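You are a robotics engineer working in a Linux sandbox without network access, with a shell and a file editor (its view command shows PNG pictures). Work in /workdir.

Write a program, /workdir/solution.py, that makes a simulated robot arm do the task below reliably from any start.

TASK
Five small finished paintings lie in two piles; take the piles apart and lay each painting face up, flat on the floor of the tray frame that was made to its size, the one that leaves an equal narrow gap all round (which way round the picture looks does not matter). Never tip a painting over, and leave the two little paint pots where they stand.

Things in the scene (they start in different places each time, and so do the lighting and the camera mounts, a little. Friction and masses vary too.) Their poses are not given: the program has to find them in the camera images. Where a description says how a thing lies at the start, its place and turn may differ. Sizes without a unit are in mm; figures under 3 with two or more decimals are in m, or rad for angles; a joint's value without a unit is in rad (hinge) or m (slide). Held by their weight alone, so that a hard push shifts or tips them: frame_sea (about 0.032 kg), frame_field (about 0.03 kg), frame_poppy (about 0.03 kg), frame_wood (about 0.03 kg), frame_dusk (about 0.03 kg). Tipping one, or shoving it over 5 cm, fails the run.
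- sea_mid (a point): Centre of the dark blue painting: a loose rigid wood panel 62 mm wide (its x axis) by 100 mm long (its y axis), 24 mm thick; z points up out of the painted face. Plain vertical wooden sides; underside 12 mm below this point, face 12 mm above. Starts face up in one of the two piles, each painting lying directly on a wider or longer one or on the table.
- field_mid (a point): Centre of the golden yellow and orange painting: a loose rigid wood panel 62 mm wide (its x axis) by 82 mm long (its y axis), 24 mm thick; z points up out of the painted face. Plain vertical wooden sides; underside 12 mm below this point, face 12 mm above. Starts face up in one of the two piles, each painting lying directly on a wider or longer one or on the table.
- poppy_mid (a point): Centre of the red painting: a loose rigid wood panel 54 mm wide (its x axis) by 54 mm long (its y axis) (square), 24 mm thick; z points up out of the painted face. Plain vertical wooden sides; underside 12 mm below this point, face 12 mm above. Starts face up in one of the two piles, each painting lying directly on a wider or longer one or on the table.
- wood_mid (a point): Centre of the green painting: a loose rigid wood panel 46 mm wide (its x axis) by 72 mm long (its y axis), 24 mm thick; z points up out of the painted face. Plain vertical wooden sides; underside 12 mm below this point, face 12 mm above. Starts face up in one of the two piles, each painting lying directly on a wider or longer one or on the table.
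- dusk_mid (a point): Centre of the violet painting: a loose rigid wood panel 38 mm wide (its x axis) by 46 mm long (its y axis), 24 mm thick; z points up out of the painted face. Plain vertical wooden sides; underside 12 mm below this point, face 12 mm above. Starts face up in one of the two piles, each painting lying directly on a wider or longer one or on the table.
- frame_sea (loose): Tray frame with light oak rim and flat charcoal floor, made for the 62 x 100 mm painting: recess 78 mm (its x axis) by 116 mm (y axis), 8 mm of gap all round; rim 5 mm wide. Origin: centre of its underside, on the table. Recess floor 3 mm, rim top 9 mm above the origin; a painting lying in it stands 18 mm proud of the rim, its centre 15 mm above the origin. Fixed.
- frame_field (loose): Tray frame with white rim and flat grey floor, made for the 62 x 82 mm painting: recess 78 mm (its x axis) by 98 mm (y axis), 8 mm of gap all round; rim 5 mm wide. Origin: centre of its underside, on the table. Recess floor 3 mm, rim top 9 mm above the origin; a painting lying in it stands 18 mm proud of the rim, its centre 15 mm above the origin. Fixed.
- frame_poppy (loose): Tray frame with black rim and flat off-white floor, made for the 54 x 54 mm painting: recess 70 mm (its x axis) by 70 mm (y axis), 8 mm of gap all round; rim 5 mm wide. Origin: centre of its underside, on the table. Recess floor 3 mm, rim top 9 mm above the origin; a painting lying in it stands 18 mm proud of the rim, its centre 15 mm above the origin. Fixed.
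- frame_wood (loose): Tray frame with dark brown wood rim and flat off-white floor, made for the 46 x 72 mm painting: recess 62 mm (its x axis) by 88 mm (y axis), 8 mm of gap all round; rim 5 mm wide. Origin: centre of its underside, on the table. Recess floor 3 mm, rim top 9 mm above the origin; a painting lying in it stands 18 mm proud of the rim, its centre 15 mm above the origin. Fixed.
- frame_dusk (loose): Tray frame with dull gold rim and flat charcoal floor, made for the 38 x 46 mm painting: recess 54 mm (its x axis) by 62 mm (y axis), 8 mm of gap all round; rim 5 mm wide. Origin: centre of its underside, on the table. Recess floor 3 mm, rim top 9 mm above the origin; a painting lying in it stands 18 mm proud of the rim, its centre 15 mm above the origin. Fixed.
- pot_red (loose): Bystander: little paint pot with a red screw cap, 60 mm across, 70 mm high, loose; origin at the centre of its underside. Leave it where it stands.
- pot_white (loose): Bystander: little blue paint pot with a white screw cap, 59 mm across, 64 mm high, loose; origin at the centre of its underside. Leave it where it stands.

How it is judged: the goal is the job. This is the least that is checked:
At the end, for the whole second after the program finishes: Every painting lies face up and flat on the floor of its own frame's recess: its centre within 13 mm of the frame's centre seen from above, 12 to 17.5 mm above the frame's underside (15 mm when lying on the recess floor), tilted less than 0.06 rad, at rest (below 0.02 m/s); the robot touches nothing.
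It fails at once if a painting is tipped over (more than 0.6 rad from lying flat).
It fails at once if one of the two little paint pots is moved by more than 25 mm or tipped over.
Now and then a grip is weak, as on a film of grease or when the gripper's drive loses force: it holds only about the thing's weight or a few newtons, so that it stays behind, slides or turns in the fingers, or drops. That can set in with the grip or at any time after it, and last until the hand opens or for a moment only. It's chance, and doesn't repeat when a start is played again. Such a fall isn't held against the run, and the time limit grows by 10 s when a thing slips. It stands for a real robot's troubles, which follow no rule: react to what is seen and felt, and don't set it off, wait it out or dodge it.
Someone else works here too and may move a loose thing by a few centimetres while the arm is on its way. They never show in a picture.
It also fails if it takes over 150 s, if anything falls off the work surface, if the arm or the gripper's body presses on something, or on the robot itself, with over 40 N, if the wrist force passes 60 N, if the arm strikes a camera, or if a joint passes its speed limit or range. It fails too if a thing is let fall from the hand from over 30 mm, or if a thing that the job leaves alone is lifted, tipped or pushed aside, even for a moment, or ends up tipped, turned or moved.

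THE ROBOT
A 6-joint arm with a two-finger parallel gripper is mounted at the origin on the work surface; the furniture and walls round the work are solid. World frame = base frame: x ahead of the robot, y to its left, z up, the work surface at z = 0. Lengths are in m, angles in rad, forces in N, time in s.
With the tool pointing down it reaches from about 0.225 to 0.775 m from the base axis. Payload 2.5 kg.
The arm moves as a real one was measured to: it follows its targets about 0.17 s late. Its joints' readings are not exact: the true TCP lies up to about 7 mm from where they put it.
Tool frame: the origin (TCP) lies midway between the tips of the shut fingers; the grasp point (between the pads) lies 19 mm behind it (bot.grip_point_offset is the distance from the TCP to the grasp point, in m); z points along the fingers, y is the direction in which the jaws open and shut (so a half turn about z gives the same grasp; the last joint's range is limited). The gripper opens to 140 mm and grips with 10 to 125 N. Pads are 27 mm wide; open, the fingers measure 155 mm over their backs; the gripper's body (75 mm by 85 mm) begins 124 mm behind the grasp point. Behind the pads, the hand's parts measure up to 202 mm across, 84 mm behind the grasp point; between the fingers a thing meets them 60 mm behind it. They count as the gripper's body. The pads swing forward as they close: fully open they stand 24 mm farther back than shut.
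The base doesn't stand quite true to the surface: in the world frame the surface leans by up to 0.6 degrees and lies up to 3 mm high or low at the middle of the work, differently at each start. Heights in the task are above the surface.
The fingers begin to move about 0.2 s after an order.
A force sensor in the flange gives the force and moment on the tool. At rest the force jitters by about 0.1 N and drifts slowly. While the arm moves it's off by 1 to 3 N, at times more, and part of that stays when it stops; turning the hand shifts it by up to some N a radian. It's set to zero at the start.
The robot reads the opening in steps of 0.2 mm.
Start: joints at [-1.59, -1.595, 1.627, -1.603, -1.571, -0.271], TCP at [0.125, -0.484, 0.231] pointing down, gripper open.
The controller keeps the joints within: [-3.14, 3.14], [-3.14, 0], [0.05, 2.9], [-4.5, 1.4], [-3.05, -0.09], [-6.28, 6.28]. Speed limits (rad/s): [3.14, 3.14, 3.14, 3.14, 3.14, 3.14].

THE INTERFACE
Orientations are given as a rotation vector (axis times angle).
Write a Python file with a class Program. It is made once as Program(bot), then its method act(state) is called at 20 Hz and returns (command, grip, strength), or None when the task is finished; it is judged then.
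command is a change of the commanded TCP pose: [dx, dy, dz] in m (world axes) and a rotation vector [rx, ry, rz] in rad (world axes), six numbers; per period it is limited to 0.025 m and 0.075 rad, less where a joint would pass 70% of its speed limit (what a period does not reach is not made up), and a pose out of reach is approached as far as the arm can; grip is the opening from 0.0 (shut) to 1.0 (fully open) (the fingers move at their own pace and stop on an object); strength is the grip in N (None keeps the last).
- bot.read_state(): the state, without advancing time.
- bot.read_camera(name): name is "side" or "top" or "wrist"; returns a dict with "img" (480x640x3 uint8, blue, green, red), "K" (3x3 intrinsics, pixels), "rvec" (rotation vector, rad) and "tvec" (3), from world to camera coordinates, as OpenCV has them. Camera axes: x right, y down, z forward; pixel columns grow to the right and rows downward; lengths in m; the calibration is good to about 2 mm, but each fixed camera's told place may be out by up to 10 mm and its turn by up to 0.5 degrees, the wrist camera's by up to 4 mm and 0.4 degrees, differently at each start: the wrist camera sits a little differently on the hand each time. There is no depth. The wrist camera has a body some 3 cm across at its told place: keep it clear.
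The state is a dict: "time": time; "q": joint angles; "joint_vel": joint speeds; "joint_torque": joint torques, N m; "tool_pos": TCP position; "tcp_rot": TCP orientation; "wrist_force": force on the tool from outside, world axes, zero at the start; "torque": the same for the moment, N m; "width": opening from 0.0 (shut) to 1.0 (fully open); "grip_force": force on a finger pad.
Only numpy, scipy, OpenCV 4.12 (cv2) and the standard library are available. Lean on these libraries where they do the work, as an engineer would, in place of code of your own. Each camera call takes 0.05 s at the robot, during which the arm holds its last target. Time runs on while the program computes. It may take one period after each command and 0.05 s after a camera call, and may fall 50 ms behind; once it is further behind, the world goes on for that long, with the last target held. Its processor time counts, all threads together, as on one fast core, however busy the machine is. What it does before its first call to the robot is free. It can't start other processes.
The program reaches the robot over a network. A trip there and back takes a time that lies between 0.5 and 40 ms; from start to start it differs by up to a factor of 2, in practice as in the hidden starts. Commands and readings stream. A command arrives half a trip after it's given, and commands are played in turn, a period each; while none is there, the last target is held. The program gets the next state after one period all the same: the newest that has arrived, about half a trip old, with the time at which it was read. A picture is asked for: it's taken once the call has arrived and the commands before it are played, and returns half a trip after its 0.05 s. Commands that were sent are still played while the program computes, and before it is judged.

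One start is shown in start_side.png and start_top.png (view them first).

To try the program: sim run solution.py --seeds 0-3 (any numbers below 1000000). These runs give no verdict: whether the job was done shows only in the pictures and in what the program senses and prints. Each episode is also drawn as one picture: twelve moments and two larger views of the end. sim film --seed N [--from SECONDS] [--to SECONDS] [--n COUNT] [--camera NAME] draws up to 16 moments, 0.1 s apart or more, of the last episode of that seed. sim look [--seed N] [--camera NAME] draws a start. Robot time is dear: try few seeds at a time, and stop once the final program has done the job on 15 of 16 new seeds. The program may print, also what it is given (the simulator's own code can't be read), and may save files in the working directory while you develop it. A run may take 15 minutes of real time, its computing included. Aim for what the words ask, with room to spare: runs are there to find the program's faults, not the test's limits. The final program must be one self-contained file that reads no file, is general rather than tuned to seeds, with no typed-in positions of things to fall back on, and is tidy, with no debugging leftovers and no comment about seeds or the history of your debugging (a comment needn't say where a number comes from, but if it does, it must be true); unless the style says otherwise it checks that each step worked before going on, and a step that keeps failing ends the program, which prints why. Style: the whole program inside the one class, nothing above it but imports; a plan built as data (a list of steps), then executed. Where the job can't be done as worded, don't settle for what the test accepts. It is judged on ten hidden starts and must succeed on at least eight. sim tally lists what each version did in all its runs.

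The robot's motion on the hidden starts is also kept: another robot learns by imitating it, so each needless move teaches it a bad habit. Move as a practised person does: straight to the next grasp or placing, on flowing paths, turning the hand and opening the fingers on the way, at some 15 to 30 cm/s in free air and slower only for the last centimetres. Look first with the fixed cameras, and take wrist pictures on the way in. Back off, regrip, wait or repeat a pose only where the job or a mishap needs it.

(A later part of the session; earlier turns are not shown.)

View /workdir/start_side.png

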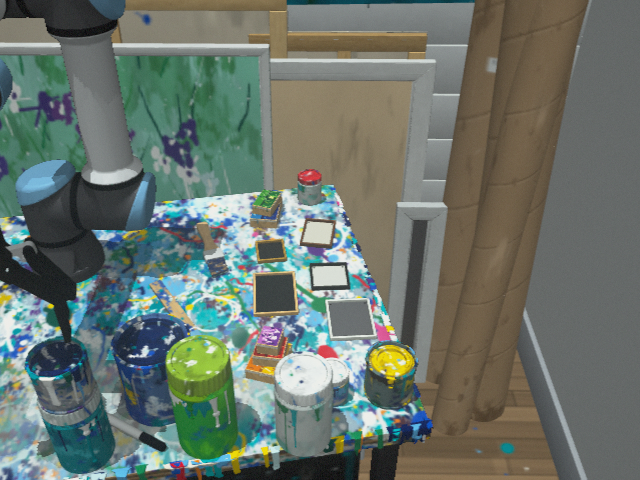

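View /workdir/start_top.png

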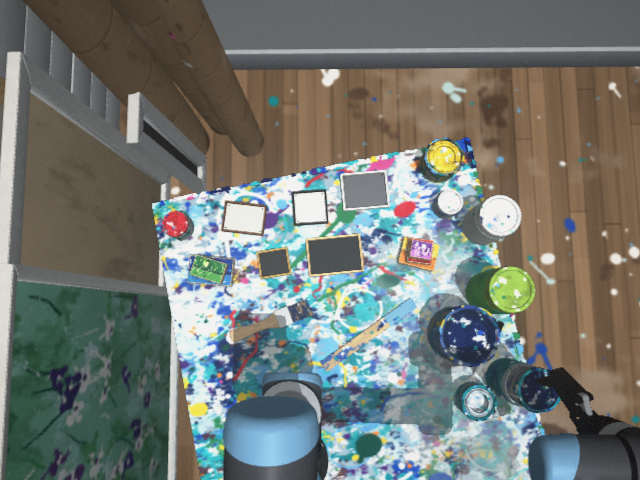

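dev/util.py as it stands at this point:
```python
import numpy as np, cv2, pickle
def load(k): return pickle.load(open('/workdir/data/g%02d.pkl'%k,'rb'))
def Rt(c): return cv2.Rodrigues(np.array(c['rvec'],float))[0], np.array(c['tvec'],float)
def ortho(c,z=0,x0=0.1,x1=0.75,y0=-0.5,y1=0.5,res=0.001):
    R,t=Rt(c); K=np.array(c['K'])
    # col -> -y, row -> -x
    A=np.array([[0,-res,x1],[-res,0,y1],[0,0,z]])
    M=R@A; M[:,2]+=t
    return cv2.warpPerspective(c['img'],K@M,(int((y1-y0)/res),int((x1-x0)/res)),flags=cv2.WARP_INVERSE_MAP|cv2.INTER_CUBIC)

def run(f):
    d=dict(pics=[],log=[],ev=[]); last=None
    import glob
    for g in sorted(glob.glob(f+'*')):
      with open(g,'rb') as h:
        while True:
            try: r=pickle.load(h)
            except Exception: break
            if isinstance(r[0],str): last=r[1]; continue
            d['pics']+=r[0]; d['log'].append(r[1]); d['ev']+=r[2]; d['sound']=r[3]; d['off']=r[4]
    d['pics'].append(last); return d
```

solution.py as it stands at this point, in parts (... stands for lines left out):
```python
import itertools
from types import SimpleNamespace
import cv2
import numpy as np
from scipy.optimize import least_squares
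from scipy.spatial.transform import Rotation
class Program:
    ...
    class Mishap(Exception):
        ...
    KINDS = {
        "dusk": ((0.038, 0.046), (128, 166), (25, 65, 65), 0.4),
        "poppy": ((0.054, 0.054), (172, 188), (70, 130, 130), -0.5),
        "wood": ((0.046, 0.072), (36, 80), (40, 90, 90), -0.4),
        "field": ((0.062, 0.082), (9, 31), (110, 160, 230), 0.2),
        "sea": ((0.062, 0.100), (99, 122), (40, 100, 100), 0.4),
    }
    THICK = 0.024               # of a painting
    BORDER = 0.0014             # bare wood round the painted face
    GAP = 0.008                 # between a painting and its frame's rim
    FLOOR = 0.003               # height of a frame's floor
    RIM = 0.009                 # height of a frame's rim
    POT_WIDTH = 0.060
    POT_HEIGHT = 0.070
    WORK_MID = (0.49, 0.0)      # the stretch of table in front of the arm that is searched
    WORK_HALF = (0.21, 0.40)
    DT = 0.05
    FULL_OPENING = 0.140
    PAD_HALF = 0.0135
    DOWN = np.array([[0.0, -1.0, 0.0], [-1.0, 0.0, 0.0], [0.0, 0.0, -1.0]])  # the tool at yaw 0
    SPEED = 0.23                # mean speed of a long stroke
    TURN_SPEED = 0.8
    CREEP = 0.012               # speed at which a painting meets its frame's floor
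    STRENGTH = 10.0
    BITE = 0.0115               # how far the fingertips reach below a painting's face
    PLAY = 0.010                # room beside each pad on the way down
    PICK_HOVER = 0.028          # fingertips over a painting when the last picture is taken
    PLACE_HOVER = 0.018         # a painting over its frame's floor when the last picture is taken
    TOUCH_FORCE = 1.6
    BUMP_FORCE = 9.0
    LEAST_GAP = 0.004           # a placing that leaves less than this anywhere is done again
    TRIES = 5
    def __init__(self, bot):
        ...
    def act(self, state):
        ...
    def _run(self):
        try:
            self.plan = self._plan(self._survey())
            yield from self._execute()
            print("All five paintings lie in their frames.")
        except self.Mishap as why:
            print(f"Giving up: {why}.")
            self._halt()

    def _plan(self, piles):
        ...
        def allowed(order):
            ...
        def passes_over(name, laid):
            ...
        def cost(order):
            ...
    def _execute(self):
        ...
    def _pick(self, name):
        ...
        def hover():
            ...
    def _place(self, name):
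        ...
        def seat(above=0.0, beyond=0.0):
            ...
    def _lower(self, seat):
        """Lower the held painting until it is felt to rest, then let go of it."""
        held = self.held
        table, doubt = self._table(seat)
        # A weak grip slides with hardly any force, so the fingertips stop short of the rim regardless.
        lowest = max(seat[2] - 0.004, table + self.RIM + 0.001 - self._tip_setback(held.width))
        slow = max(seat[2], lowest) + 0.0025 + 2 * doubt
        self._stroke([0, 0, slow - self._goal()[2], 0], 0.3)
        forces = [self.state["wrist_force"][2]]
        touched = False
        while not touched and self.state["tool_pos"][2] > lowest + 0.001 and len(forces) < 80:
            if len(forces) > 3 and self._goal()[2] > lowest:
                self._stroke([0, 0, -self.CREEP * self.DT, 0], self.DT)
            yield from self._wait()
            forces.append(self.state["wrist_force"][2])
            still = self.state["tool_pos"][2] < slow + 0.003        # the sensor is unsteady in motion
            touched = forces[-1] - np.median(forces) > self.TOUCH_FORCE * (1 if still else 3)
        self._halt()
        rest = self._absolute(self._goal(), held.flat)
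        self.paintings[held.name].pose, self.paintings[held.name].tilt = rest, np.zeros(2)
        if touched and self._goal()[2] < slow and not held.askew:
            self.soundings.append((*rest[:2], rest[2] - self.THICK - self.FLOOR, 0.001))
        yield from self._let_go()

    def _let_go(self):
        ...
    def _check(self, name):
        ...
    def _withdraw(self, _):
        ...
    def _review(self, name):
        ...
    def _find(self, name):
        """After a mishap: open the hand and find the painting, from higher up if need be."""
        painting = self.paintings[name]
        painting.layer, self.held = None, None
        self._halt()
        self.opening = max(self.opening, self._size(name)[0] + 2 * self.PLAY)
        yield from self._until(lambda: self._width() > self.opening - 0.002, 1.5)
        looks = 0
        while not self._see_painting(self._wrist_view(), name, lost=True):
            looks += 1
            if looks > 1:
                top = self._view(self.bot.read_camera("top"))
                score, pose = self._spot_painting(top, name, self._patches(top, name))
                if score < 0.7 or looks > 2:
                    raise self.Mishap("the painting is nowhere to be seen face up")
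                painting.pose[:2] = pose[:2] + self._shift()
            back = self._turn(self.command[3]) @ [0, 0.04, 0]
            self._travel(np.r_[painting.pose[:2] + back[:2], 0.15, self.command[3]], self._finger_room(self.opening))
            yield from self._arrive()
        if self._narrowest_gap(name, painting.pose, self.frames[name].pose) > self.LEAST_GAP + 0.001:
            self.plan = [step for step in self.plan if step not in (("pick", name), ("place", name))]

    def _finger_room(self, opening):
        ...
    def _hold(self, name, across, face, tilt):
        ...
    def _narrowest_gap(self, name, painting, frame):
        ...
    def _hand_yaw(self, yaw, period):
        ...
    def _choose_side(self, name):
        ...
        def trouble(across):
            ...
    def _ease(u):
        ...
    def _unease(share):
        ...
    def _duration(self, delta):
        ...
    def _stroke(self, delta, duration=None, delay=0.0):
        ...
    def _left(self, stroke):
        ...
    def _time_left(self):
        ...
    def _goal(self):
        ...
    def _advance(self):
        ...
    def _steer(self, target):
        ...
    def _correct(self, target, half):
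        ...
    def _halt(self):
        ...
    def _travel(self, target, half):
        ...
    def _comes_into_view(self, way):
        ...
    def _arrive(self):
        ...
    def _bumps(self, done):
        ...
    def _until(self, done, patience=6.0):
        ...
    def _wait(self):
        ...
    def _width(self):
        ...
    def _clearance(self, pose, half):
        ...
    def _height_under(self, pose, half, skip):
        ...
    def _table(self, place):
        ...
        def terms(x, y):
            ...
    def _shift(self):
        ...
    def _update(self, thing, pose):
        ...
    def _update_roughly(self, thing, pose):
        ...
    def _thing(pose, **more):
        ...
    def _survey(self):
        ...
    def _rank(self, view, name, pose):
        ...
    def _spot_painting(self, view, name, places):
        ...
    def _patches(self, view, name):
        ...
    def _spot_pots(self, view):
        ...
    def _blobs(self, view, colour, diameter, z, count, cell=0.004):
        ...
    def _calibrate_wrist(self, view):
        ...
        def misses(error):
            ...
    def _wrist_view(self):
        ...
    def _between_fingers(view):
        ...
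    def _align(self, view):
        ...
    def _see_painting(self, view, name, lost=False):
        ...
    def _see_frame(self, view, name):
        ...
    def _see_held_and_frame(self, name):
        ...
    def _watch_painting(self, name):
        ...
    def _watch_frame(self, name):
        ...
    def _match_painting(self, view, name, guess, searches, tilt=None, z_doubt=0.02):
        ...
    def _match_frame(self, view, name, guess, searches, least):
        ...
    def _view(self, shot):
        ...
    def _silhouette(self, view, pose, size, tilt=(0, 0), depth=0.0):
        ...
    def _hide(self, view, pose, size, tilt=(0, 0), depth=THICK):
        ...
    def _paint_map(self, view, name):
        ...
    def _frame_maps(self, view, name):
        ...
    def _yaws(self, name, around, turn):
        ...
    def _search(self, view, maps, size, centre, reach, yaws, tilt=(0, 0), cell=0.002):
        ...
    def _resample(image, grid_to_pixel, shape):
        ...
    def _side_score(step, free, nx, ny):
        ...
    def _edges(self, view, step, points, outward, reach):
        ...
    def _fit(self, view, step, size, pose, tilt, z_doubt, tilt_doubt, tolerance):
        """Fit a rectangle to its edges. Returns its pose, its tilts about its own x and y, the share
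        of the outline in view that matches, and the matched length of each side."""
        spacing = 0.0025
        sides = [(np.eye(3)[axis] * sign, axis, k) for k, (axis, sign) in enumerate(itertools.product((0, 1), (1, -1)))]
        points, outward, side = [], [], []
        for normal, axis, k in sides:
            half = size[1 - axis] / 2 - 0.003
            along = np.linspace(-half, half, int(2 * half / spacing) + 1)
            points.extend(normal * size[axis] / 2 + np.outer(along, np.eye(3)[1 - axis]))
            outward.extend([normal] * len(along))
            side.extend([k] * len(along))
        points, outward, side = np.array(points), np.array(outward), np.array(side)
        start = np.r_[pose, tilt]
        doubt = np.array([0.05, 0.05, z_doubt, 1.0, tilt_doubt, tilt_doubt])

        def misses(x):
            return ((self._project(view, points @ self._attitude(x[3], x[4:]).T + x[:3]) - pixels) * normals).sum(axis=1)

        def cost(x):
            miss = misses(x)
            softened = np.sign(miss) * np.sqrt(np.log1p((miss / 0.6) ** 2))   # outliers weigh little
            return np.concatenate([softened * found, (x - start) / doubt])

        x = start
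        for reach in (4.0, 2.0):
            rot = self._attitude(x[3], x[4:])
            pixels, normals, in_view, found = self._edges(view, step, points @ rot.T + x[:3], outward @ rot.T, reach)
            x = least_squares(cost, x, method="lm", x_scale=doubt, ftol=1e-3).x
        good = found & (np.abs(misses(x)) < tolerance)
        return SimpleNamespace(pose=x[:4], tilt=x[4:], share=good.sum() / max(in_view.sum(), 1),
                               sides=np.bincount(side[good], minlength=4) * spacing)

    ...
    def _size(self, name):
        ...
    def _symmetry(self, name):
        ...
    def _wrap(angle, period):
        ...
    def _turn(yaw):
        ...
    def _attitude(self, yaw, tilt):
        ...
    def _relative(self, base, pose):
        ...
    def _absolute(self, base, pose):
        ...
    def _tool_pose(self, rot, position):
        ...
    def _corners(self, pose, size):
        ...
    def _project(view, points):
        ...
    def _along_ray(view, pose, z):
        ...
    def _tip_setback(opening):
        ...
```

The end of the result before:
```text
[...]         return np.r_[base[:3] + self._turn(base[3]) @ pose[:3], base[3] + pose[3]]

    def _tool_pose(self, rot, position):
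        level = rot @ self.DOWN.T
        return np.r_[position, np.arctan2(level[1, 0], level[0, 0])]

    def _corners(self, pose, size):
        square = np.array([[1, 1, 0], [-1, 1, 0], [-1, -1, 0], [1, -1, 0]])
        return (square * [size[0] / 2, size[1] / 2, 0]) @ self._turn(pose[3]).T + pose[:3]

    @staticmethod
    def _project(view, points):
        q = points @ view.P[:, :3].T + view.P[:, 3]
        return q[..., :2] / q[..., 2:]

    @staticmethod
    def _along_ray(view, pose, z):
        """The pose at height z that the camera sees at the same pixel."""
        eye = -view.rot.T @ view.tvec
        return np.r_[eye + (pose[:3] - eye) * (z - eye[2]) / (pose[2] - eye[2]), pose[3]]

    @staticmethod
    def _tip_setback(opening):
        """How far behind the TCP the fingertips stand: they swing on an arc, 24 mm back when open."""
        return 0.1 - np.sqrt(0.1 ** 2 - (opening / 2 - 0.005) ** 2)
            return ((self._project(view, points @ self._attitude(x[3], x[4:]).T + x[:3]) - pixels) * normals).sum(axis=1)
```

```bash
cd /workdir; python3 - <<'E'
s=open('solution.py').read()
def rep(a,b):
    global s
    assert s.count(a)==1,(s.count(a),a); s=s.replace(a,b)
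rep('''            print(f"Giving up: {why}.")
            self._halt()
''','''            print(f"Giving up: {why}.")
''')
rep("self.opening = max(self.opening, self._size(name)[0] + 2 * self.PLAY)","self.opening = np.clip(self._width() + 0.005, self._size(name)[0] + 2 * self.PLAY, self.FULL_OPENING)")
rep('''            return ((self._project(view, points @ self._attitude(x[3], x[4:]).T + x[:3]) - pixels) * normals).sum(axis=1)
''','''            placed = points @ self._attitude(x[3], x[4:]).T + x[:3]
            return ((self._project(view, placed) - pixels) * normals).sum(axis=1)
''')
rep('''        sides = [(np.eye(3)[axis] * sign, axis, k) for k, (axis, sign) in enumerate(itertools.product((0, 1), (1, -1)))]
''','')
rep('''        for normal, axis, k in sides:
            half =''','''        for k, (axis, sign) in enumerate(itertools.product((0, 1), (1, -1))):
            normal, half = np.eye(3)[axis] * sign,''')
rep('''            still = self.state["tool_pos"][2] < slow + 0.003        # the sensor is unsteady in motion''','''            creeping = self.state["tool_pos"][2] < slow + 0.003     # the sensor is unsteady in faster motion''')
rep("(1 if still else 3)","(1 if creeping else 3)")
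open('solution.py','w').write(s)
E
sed -n 296,665p solution.py; sim run solution.py --seeds 100-103
```

```text
                top = self._view(self.bot.read_camera("top"))
                score, pose = self._spot_painting(top, name, self._patches(top, name))
                if score < 0.7 or looks > 2:
                    raise self.Mishap("the painting is nowhere to be seen face up")
                painting.pose[:2] = pose[:2] + self._shift()
            back = self._turn(self.command[3]) @ [0, 0.04, 0]
            self._travel(np.r_[painting.pose[:2] + back[:2], 0.15, self.command[3]], self._finger_room(self.opening))
            yield from self._arrive()
        if self._narrowest_gap(name, painting.pose, self.frames[name].pose) > self.LEAST_GAP + 0.001:
            self.plan = [step for step in self.plan if step not in (("pick", name), ("place", name))]

    def _finger_room(self, opening):
        """Half the size of the fingers seen from above."""
        return opening / 2 + 0.012, self.PAD_HALF

    def _hold(self, name, across, face, tilt):
        """Note how a painting sits in the fingers. face is the pose of its face from the tool; flat is
        where that would be once the painting, let go of, has sunk level."""
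        flat, pitch = face.copy(), abs(tilt[across])
        askew = pitch > 0.07
        if askew:
            half = self._size(name)[1 - across] / 2
            downhill = self._attitude(face[3], tilt * np.eye(2)[across])[:2, 2] / np.sin(pitch)
            flat[:2] -= downhill * 0.8 * self.THICK * np.sin(pitch)
            flat[2] -= half * np.sin(pitch) - self.THICK * (1 - np.cos(pitch))
        self.held = SimpleNamespace(name=name, across=across, width=self._size(name)[across],
                                    face=face, tilt=tilt, flat=flat, askew=askew)

    def _narrowest_gap(self, name, painting, frame):
        corners = self._corners(self._relative(frame, painting), self._size(name))
        return (self._size(name) / 2 + self.GAP - np.abs(corners[:, :2]).max(axis=0)).min()

    def _hand_yaw(self, yaw, period):
        """Of the equal turns of the hand, the one near yaw 0; in a close call, near its present one."""
        about = self._goal()[3] / 4
        return about + self._wrap(yaw - about, period)

    def _choose_side(self, name):
        """0 to grip a painting across its width, 1 across its length."""
        painting = self.paintings[name]
        tips = painting.pose[2] - self.BITE

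        def trouble(across):
            pose = painting.pose + [0, 0, 0, across * np.pi / 2]
            half = self._size(name)[across] / 2 + self.PLAY
            in_the_way = max(self._height_under(pose, (half + 0.008, self.PAD_HALF), name) - tips,
                             self._height_under(pose, (half + 0.025, self.PAD_HALF), name) - tips - 0.05)
            low_side = abs(np.sin(painting.tilt[1 - across])) * self._size(name)[across] / 2
            return in_the_way > -0.003, low_side > self.BITE / 2, across

        return min((0, 1), key=trouble)

    # ------------------------------------------------------------------ motion

    @staticmethod
    def _ease(u):
        return (1 - np.cos(np.pi * np.clip(u, 0, 1))) / 2

    @staticmethod
    def _unease(share):
        return np.arccos(1 - 2 * np.clip(share, 0, 1)) / np.pi

    def _duration(self, delta):
        return 0.3 + max(np.linalg.norm(delta[:3]) / self.SPEED, abs(delta[3]) / self.TURN_SPEED)

    def _stroke(self, delta, duration=None, delay=0.0):
        """Add a smooth move to those under way."""
        delta = np.array(delta, float)
        ticks = max(1, round((duration or self._duration(delta)) / self.DT))
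        self.strokes.append(SimpleNamespace(delta=delta, ticks=ticks, tick=-round(delay / self.DT)))
        return self.strokes[-1]

    def _left(self, stroke):
        return 1 - self._ease(stroke.tick / stroke.ticks)

    def _time_left(self):
        return max((stroke.ticks - stroke.tick for stroke in self.strokes), default=0)

    def _goal(self):
        return self.command + sum(stroke.delta * self._left(stroke) for stroke in self.strokes)

    def _advance(self):
        """This period's share of all strokes."""
        move = np.zeros(4)
        for stroke in self.strokes:
            before = self._left(stroke)
            stroke.tick += 1
            move += stroke.delta * (before - self._left(stroke))
        self.strokes = [stroke for stroke in self.strokes if stroke.tick < stroke.ticks]
        self.command = self.command + move
        return move

    def _steer(self, target):
        """Bend the motion under way so that it ends at target."""
        delta = target - self._goal()
        self._stroke(delta, max(self._duration(delta) - 0.05, self._time_left() * self.DT))

    def _correct(self, target, half):
        """Make for target. True if it is so near that the hand can go on down meanwhile."""
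        delta = target - self._goal()
        near = np.linalg.norm(delta[:2]) < 0.007 and abs(delta[2]) < 0.012 and abs(delta[3]) < 0.12
        if near:
            self._stroke(delta, 0.25)
        else:
            self._travel(target, half)
        return near

    def _halt(self):
        """Drop all strokes and draw the command down or up to where the lagging arm has got."""
        self.strokes = []
        behind = self.state["tool_pos"][2] - self.command[2]
        if behind > 0:
            self._stroke([0, 0, min(behind, 0.02) + 0.0003, 0], self.DT)

    def _travel(self, target, half):
        """Start an arc to target: a rise, a stroke sideways and a descent, overlapping as far as
        the things on the way allow. half is the half size of fingers and load seen from above.
        Returns the stroke sideways."""
        start = self._goal()
        sideways = (target - start) * [1, 1, 0, 1]
        duration = self._duration(sideways)
        u = np.linspace(0.04, 1, 25)
        floor = np.array([self._clearance(start + sideways * share, half) for share in self._ease(u)])
        peak = max(floor.max() + 0.022, start[2], target[2] + min(0.02, 0.2 * np.linalg.norm(sideways[:2])))
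        up, down = np.array([0, 0, peak - start[2], 0]), np.array([0, 0, target[2] - peak, 0])
        t_up, t_down = self._duration(up), self._duration(down)
        risen = t_up * self._unease((floor + 0.008 - start[2]) / (up[2] + 1e-6))
        wait = max(0.0, (risen - u * duration).max())
        sunk = t_down * self._unease((peak - floor - 0.008) / (1e-6 - down[2]))
        blocked = floor + 0.008 > target[2]
        descent = max([duration - 0.65 * t_down, *(u * duration - sunk)[blocked]])
        self._stroke(up)
        if down[2] < 0:
            self._stroke(down, delay=wait + max(descent, 0.0))
        return self._stroke(sideways, delay=wait)

    def _comes_into_view(self, way):
        """Go along until it is time for a first wrist picture of the target. False if there is no
        such time: the way is short, or low and away from the camera, so the hand hides the target."""
        length = np.linalg.norm(way.delta[:2])
        toward_camera = way.delta[:3] @ self._turn(self._goal()[3]) @ self.DOWN[:, 0] > 0
        if length < 0.07 or not (toward_camera or self.command[2] > 0.2):
            return False
        yield from self._until(lambda: self._left(way) * length < 0.05)
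        return True

    def _arrive(self):
        """Go on until the strokes are all but done and the lagging arm is nearly over their end."""
        yield from self._wait()
        yield from self._until(lambda: self._time_left() <= 1
                               and np.linalg.norm(self.state["tool_pos"][:2] - self._goal()[:2]) < 0.008)

    def _bumps(self, done):
        """Go on until done. Stops and returns True if the hand meets something."""
        free = np.array(self.state["wrist_force"])
        while not done():
            yield
            if np.linalg.norm(self.state["wrist_force"] - free) > self.BUMP_FORCE:
                self._halt()
                return True
        return False

    def _until(self, done, patience=6.0):
        for _ in range(round(patience / self.DT)):
            if done():
                return
            yield from self._wait()

    def _wait(self):
        """Let one period pass, feeling that a held painting is still there."""
        yield
        if self.held and self._width() < self.held.width - 0.004:
            here = np.r_[self.state["tool_pos"], self.command[3]]
            self.paintings[self.held.name].pose = self._absolute(here, self.held.face)
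            raise self.Mishap("the painting slipped out of the fingers")

    def _width(self):
        return self.state["width"] * self.FULL_OPENING

    # ------------------------------------------------------------------ what is known of the table

    def _clearance(self, pose, half):
        """The TCP height at which fingers and load would just graze what lies near pose."""
        if self.held:
            return self._height_under(pose, np.add(half, 0.008), self.held.name) + self.THICK - self.held.flat[2]
        return self._height_under(pose, np.add(half, 0.008), None)

    def _height_under(self, pose, half, skip):
        """Height of the highest known thing under a rectangle, leaving out the painting skip."""
        outline = self._corners(pose, 2 * np.asarray(half))[:, :2].astype(np.float32)
        things = [(thing.pose, self._size(name)) for name, thing in self.paintings.items() if name != skip]
        things += [(pot.pose, (self.POT_WIDTH, self.POT_WIDTH)) for pot in self.pots]
        tops = [at[2] for at, size in things
                if cv2.intersectConvexConvex(outline, self._corners(at, size)[:, :2].astype(np.float32))[0] > 0]
        return max([self._table(pose)[0] + self.RIM] + tops)

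    def _table(self, place):
        """The table's height at a place and its doubt, from a plane through the soundings."""
        def terms(x, y):
            return np.array([1.0, x - self.WORK_MID[0], y - self.WORK_MID[1]])

        weight, pull = np.diag(1 / np.square([0.004, 0.009, 0.009])), np.zeros(3)
        for x, y, z, error in self.soundings:
            weight += np.outer(terms(x, y), terms(x, y)) / error ** 2
            pull += terms(x, y) * z / error ** 2
        gain = np.linalg.solve(weight, terms(*place[:2]))
        return gain @ pull, np.sqrt(gain @ terms(*place[:2]))

    def _shift(self):
        return np.median(self.offsets, axis=0) if self.offsets else np.zeros(2)

    def _update(self, thing, pose):
        """Take the wrist camera's word for a thing, and correct what only the top camera saw."""
        if thing.rough:
            self.offsets.append(pose[:2] - thing.from_top[:2])
        thing.pose, thing.rough = pose, False
        for other in [*self.paintings.values(), *self.frames.values(), *self.pots]:
            if other.rough:
                other.pose[:2] = other.from_top[:2] + self._shift()

    def _update_roughly(self, thing, pose):
        """Take the top camera's word for a thing's place and turn."""
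        thing.from_top, thing.rough = pose, True
        thing.pose = np.r_[pose[:2] + self._shift(), thing.pose[2], pose[3]]

    @staticmethod
    def _thing(pose, **more):
        return SimpleNamespace(pose=pose.copy(), from_top=pose.copy(), rough=True, **more)

    # ------------------------------------------------------------------ looking

    def _survey(self):
        """Find frames, paintings and pots from above. Returns the piles, each from the top down."""
        self._calibrate_wrist(self._view(self.bot.read_camera("wrist")))
        view = self._view(self.bot.read_camera("top"))
        middle = np.r_[self.WORK_MID, (self.FLOOR + self.RIM) / 2, 0.0]
        for name in sorted(self.KINDS, key=lambda name: -abs(self.KINDS[name][3])):
            pose = self._match_frame(view, name, middle, [(self.WORK_HALF, 0.3), (self.WORK_HALF, np.pi)], 0.7)
            if pose is None:
                raise self.Mishap(f"the frame for {name} is not to be seen")
            self.frames[name] = self._thing(pose)
            self._hide(view, pose, self._size(name) + 2 * self.GAP + 0.008, depth=0.0)
        no_frames, view.free = view.free, np.ones_like(view.free)
        piles, found = [], {}
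        for name in sorted(self.KINDS, key=lambda name: self._size(name).prod()):
            places = [found[pile[-1]] for pile in piles] + (self._patches(view, name) if len(piles) < 2 else [])
            score, found[name] = self._spot_painting(view, name, places)
            if score < 0.15:
                raise self.Mishap(f"the painting {name} is not to be seen")
            self._hide(view, found[name], self._size(name) - 2 * self.BORDER, depth=self.THICK / 2)
            beside = [pile for pile in piles if np.linalg.norm(found[pile[-1]][:2] - found[name][:2]) < 0.05]
            if beside:
                beside[0].append(name)
            else:
                piles.append([name])
        for pile in piles:
            pile.sort(key=lambda name: self._rank(view, name, found[name]))
            for layer, name in enumerate(reversed(pile), 1):
                pose = self._along_ray(view, found[name], layer * self.THICK)
                self.paintings[name] = self._thing(pose, layer=layer, tilt=np.zeros(2))
        view.free *= no_frames
        self.pots = [self._thing(pose) for pose in self._spot_pots(view)]
        return piles

    def _rank(self, view, name, pose):
        """Sorts a pile from the top: smaller ones first, and where the sizes leave it open, the
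        one that shows more of its face."""
        smaller = sum((self._size(other) <= self._size(name)).all() for other in self.KINDS)
        return smaller, -cv2.mean(self._paint_map(view, name), self._silhouette(view, pose, self._size(name)))[0]

    def _spot_painting(self, view, name, places):
        """(score, pose) of the best match near the places; what is hidden may be part of the painting."""
        paint = self._paint_map(view, name)
        maps = (paint, np.minimum(paint, 1) * view.free + 0.8 * (1 - view.free), view.free)
        size, yaws = self._size(name) - 2 * self.BORDER, self._yaws(name, 0.0, np.pi)
        return max((self._search(view, maps, size, place, 0.024, yaws) for place in places), key=lambda hit: hit[0])

    def _patches(self, view, name):
        """The likeliest places of a painting by its colour alone."""
        return self._blobs(view, self._paint_map(view, name), self._size(name).mean(), 2 * self.THICK, 3)

    def _spot_pots(self, view):
        """The places of the red cap and the white cap."""
        white = (cv2.inRange(view.hsv, (0, 0, 200), (180, 35, 255)) > 0).astype(np.float32)
        return [self._blobs(view, colour, self.POT_WIDTH, self.POT_HEIGHT, 1)[0]
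                for colour in (self._paint_map(view, "poppy"), white)]

    def _blobs(self, view, colour, diameter, z, count, cell=0.004):
        """Places at height z with a disc of that colour in view and something else round it."""
        corner = np.subtract(self.WORK_MID, self.WORK_HALF)
        grid = np.array([[cell, 0, corner[0]], [0, cell, corner[1]], [0, 0, z], [0, 0, 1]])
        shape = tuple(round(2 * half / cell) for half in self.WORK_HALF)
        surely, maybe = (self._resample(image, view.P @ grid, shape)
                         for image in (np.minimum(colour, view.free), np.maximum(colour, 1 - view.free)))
        radius = np.hypot(*np.mgrid[-14:15, -14:15]) * cell / (diameter / 2)
        disc, ring = radius < 0.95, (radius > 1.02) & (radius < 1.35)
        response = cv2.filter2D(surely, -1, disc / disc.sum()) - cv2.filter2D(maybe, -1, ring / ring.sum())
        places = []
        for _ in range(count):
            at = cv2.minMaxLoc(response)[3]
            places.append(np.r_[corner + cell * np.array(at), z, 0.0])
            cv2.circle(response, at, round(diameter / cell), -1.0, cv2.FILLED)
        return places

    def _calibrate_wrist(self, view):
        """With the arm at rest: note the told mount, and find its error from the fingertips."""
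        rot = Rotation.from_rotvec(self.state["tcp_rot"]).as_matrix()
        self.mount = (view.rot @ rot, view.rot @ self.state["tool_pos"] + view.tvec)
        view.P = view.K @ np.column_stack(self.mount)
        half, z = self.FULL_OPENING / 2, -self._tip_setback(self.FULL_OPENING)
        edges = [((x, sign * half, z), (0, -sign, 0)) for sign in (1, -1) for x in np.linspace(-0.01, 0.01, 11)]
        edges += [((self.PAD_HALF, sign * (half + y), z), (1, 0, 0))
                  for sign in (1, -1) for y in np.linspace(0.0015, 0.005, 4)]
        points, outward = np.array(edges).transpose(1, 0, 2)
        step = -np.log(view.hsv[..., 2].astype(np.float32) + 30) / 0.6

        def misses(error):
            return ((self._project(view, points + error) - pixels) * normals).sum(axis=1)

        error = np.zeros(3)
        for reach in (10.0, 6.0, 3.0):
            pixels, normals, _, found = self._edges(view, step, points + error, outward, reach)
            error = least_squares(lambda e: misses(e) * found, error, loss="soft_l1", f_scale=0.3, x_scale=0.001).x
        if np.mean(found & (np.abs(misses(error)) < 1.0)) > 0.6 and np.linalg.norm(error) < 0.009:
            self.mount_error = error
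        else:
            print("The fingertips are unclear in the wrist picture; using the told camera mount.")

    def _wrist_view(self):
        """A wrist picture with the tool's pose at that moment and the fingers marked as hiding."""
        shot = self.bot.read_camera("wrist")
        told = Rotation.from_rotvec(shot["rvec"]).as_matrix()
        view = self._view({**shot, "tvec": shot["tvec"] + self.mount[0] @ self.mount_error})
        rot, position = told.T @ self.mount[0], told.T @ (self.mount[1] - shot["tvec"])
        view.tool = self._tool_pose(rot, position)
        width = self._width()
        for sign in (1, -1):
            tip = self._project(view, position + rot @ [self.PAD_HALF, sign * width / 2, -self._tip_setback(width)])
            # A finger's outline in pixels, outward and downward from the corner of its tip.
            outline = np.array([(-2, -3), (14, -3), (36, 20), (160, 50), (260, 240), (-160, 240),
                                (-160, 155), (-20, 155), (0, 90), (-2, 45)])
            cv2.fillPoly(view.free, [np.round(tip + outline * [sign, 1]).astype(np.int32)], 0.0)
        return view

    @staticmethod
    def _between_fingers(view):
        """The same view for a painting between the fingers, of which they hide nothing."""
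        return SimpleNamespace(**{**vars(view), "free": np.ones_like(view.free)})

    def _align(self, view):
        """Measure the frames in view, one a period: they tell how far the top camera is out."""
        if len(self.offsets) > 2:
            return
        for name, frame in self.frames.items():
            u, v = self._project(view, frame.pose[:3]).astype(int)
            if frame.rough and 0 <= u < view.free.shape[1] and 0 <= v < view.free.shape[0] and view.free[v, u]:
                yield
                pose = self._match_frame(view, name, frame.pose, [(0.03, 0.05)], 0.5)
                if pose is not None:
                    self._update(frame, pose)

    def _see_painting(self, view, name, lost=False):
        """Measure a painting near where it was last seen; a lost one may lie on others, or lean."""
        painting = self.paintings[name]
        table = self._table(painting.pose)[0]
        if lost:
            ways_to_lie = [(layer, (0, 0)) for layer in (1, 2, 3)]
            ways_to_lie += [(1.5, lean) for lean in ((0.35, 0), (-0.35, 0), (0, 0.35), (0, -0.35))]
            fits = [self._match_painting(view, name, np.r_[painting.pose[:2], table + layer * self.THICK, 0.0],
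                                         [(0.08, np.pi)], tilt) for layer, tilt in ways_to_lie]
seed 100: ran (35.23 s, 1.62 s of it while the program computed)
  peaks (forces smoothed over 0.04 s; joint_speed as a share of its limit): {'wrist_N': 20.57, 'joint_speed': 0.45}
  printed:
    Piles, from the top: [['dusk', 'poppy', 'sea'], ['wood', 'field']] Order: ['wood', 'dusk', 'poppy', 'field', 'sea']
    8.8 s: wood is in its frame, narrowest gap 7.5 mm.
    14.5 s: dusk is in its frame, narrowest gap 7.3 mm.
    21.2 s: poppy is in its frame, narrowest gap 6.8 mm.
    27.1 s: field is in its frame, narrowest gap 6.8 mm.
    32.9 s: sea is in its frame, narrowest gap 7.5 mm.
    All five paintings lie in their frames.
seed 101: ran (31.53 s, 1.53 s of it while the program computed)
  peaks (forces smoothed over 0.04 s; joint_speed as a share of its limit): {'wrist_N': 20.95, 'joint_speed': 0.49}
  printed:
    Piles, from the top: [['dusk', 'wood', 'field'], ['poppy', 'sea']] Order: ['dusk', 'poppy', 'wood', 'field', 'sea']
    7.9 s: dusk is in its frame, narrowest gap 7.7 mm.
    13.0 s: poppy is in its frame, narrowest gap 7.6 mm.
    18.3 s: wood is in its frame, narrowest gap 7.5 mm.
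    23.0 s: field is in its frame, narrowest gap 7.9 mm.
    28.9 s: sea is in its frame, narrowest gap 7.2 mm.
    All five paintings lie in their frames.
seed 102: ran (30.69 s, 1.38 s of it while the program computed)
  peaks (forces smoothed over 0.04 s; joint_speed as a share of its limit): {'wrist_N': 25.33, 'joint_speed': 0.29}; upsets: ['frame_sea was moved 26 mm at 5.3 s']
  printed:
    Piles, from the top: [['dusk', 'wood', 'field'], ['poppy', 'sea']] Order: ['poppy', 'dusk', 'wood', 'field', 'sea']
    7.3 s: poppy is in its frame, narrowest gap 8.0 mm.
    12.8 s: dusk is in its frame, narrowest gap 7.0 mm.
    17.5 s: wood is in its frame, narrowest gap 6.6 mm.
    23.3 s: field is in its frame, narrowest gap 7.6 mm.
    28.3 s: sea is in its frame, narrowest gap 7.9 mm.
    All five paintings lie in their frames.
seed 103: ran (35.03 s, 2.23 s of it while the program computed)
  peaks (forces smoothed over 0.04 s; joint_speed as a share of its limit): {'wrist_N': 21.94, 'joint_speed': 0.34}; upsets: ['frame_sea was moved 18 mm at 10.8 s']
  printed:
    Piles, from the top: [['dusk', 'poppy', 'field'], ['wood', 'sea']] Order: ['dusk', 'poppy', 'wood', 'field', 'sea']
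    7.4 s: dusk is in its frame, narrowest gap 7.7 mm.
    12.7 s: poppy is in its frame, narrowest gap 7.6 mm.
    18.7 s: wood is in its frame, narrowest gap 7.6 mm.
    23.5 s: field is in its frame, narrowest gap 6.0 mm.
    27.0 s: place sea: the painting slipped out of the fingers; trying again.
    32.6 s: sea is in its frame, narrowest gap 7.3 mm.
    All five paintings lie in their frames.
seed 100 drawn, picture: /workdir/pics/film_34_100.png
seed 101 drawn, picture: /workdir/pics/film_34_101.png
seed 102 drawn, picture: /workdir/pics/film_34_102.png
seed 103 drawn, picture: /workdir/pics/film_34_103.png
4 run
```

```bash
cd /workdir; cat > dev/ends.py <<'E'
import cv2,sys,numpy as np,glob,os
ims=[]
for s in sys.argv[1:]:
    f=max(glob.glob('/workdir/pics/film_*_%s.png'%s),key=os.path.getmtime); im=cv2.imread(f)
    a=cv2.resize(im[675:1125,0:600],(480,360)); b=cv2.resize(im[790:1030,730:1050],(480,360),interpolation=cv2.INTER_CUBIC)
    im=np.hstack([a,b]); cv2.putText(im,s,(5,50),0,1,(0,255,255),2); ims.append(im)
cv2.imwrite('/workdir/pics/a.png',np.vstack([np.hstack(ims[i:i+2]) for i in range(0,len(ims),2)]))
E
python3 dev/ends.py 100 101 102 103; sim film --seed 103 --from 25 --to 29.5 --n 16 --camera wrist; sim film --seed 100 --from 14.5 --to 22 --n 16
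```

View /workdir/pics/a.png

```text
picture: /workdir/pics/part_0_103.png
picture: /workdir/pics/part_1_100.png
```

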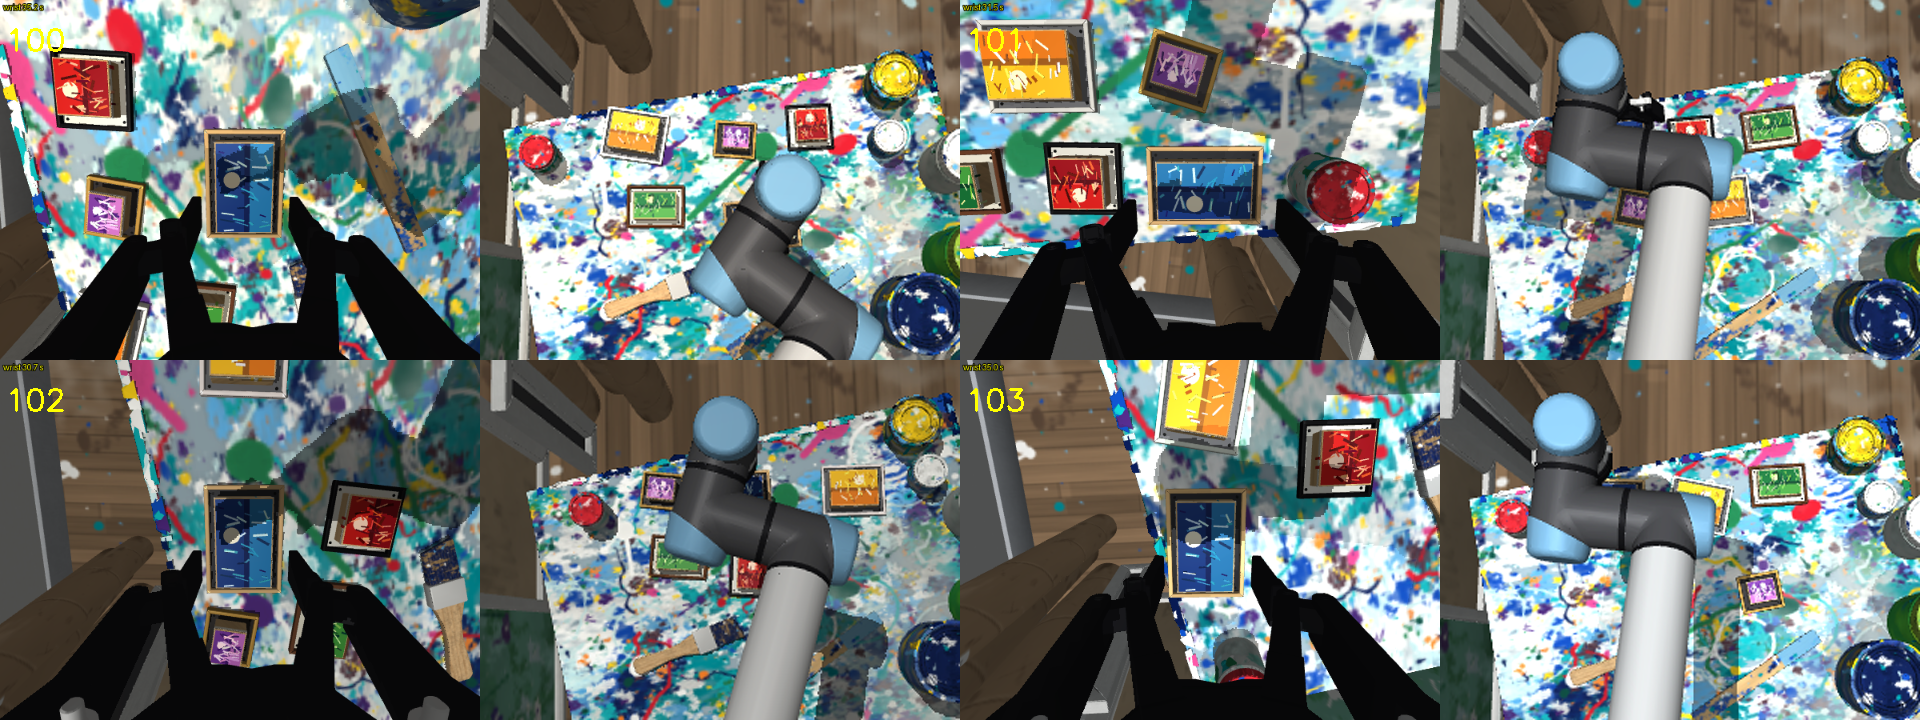

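```bash
cd /workdir/dev; python3 - <<'E'
from util import *
import glob
ims=[]
for f in sorted(glob.glob('../data/f*.pkl'))[:2]:
    pics,_=pickle.load(open(f,'rb')); c=[c for c in pics if c['name']=='side'][-1]; p=c['st']['tool_pos']
    R,t=Rt(c); res=.00025
    A=np.array([[res,0,p[0]-.11],[0,0,p[1]],[0,-res,p[2]+.17]]); M=R@A; M[:,2]+=t
    im=cv2.warpPerspective(c['img'],c['K']@M,(880,800),flags=cv2.WARP_INVERSE_MAP|cv2.INTER_CUBIC)
    for k in range(0,880,40): cv2.line(im,(k,0),(k,800),(0,255,255) if k==440 else (120,120,120))
    for k in range(0,800,40): cv2.line(im,(0,k),(880,k),(0,255,255) if k==680 else (120,120,120))
    ims.append(im)
cv2.imwrite('../pics/a.png',np.hstack(ims))
E
cd ..; sim film --seed 101 --from 23 --to 29.5 --n 12 --camera wrist
```

View /workdir/pics/a.png

View /workdir/pics/part_0_103.png

View /workdir/pics/part_2_101.png

```text
picture: /workdir/pics/part_2_101.png
```

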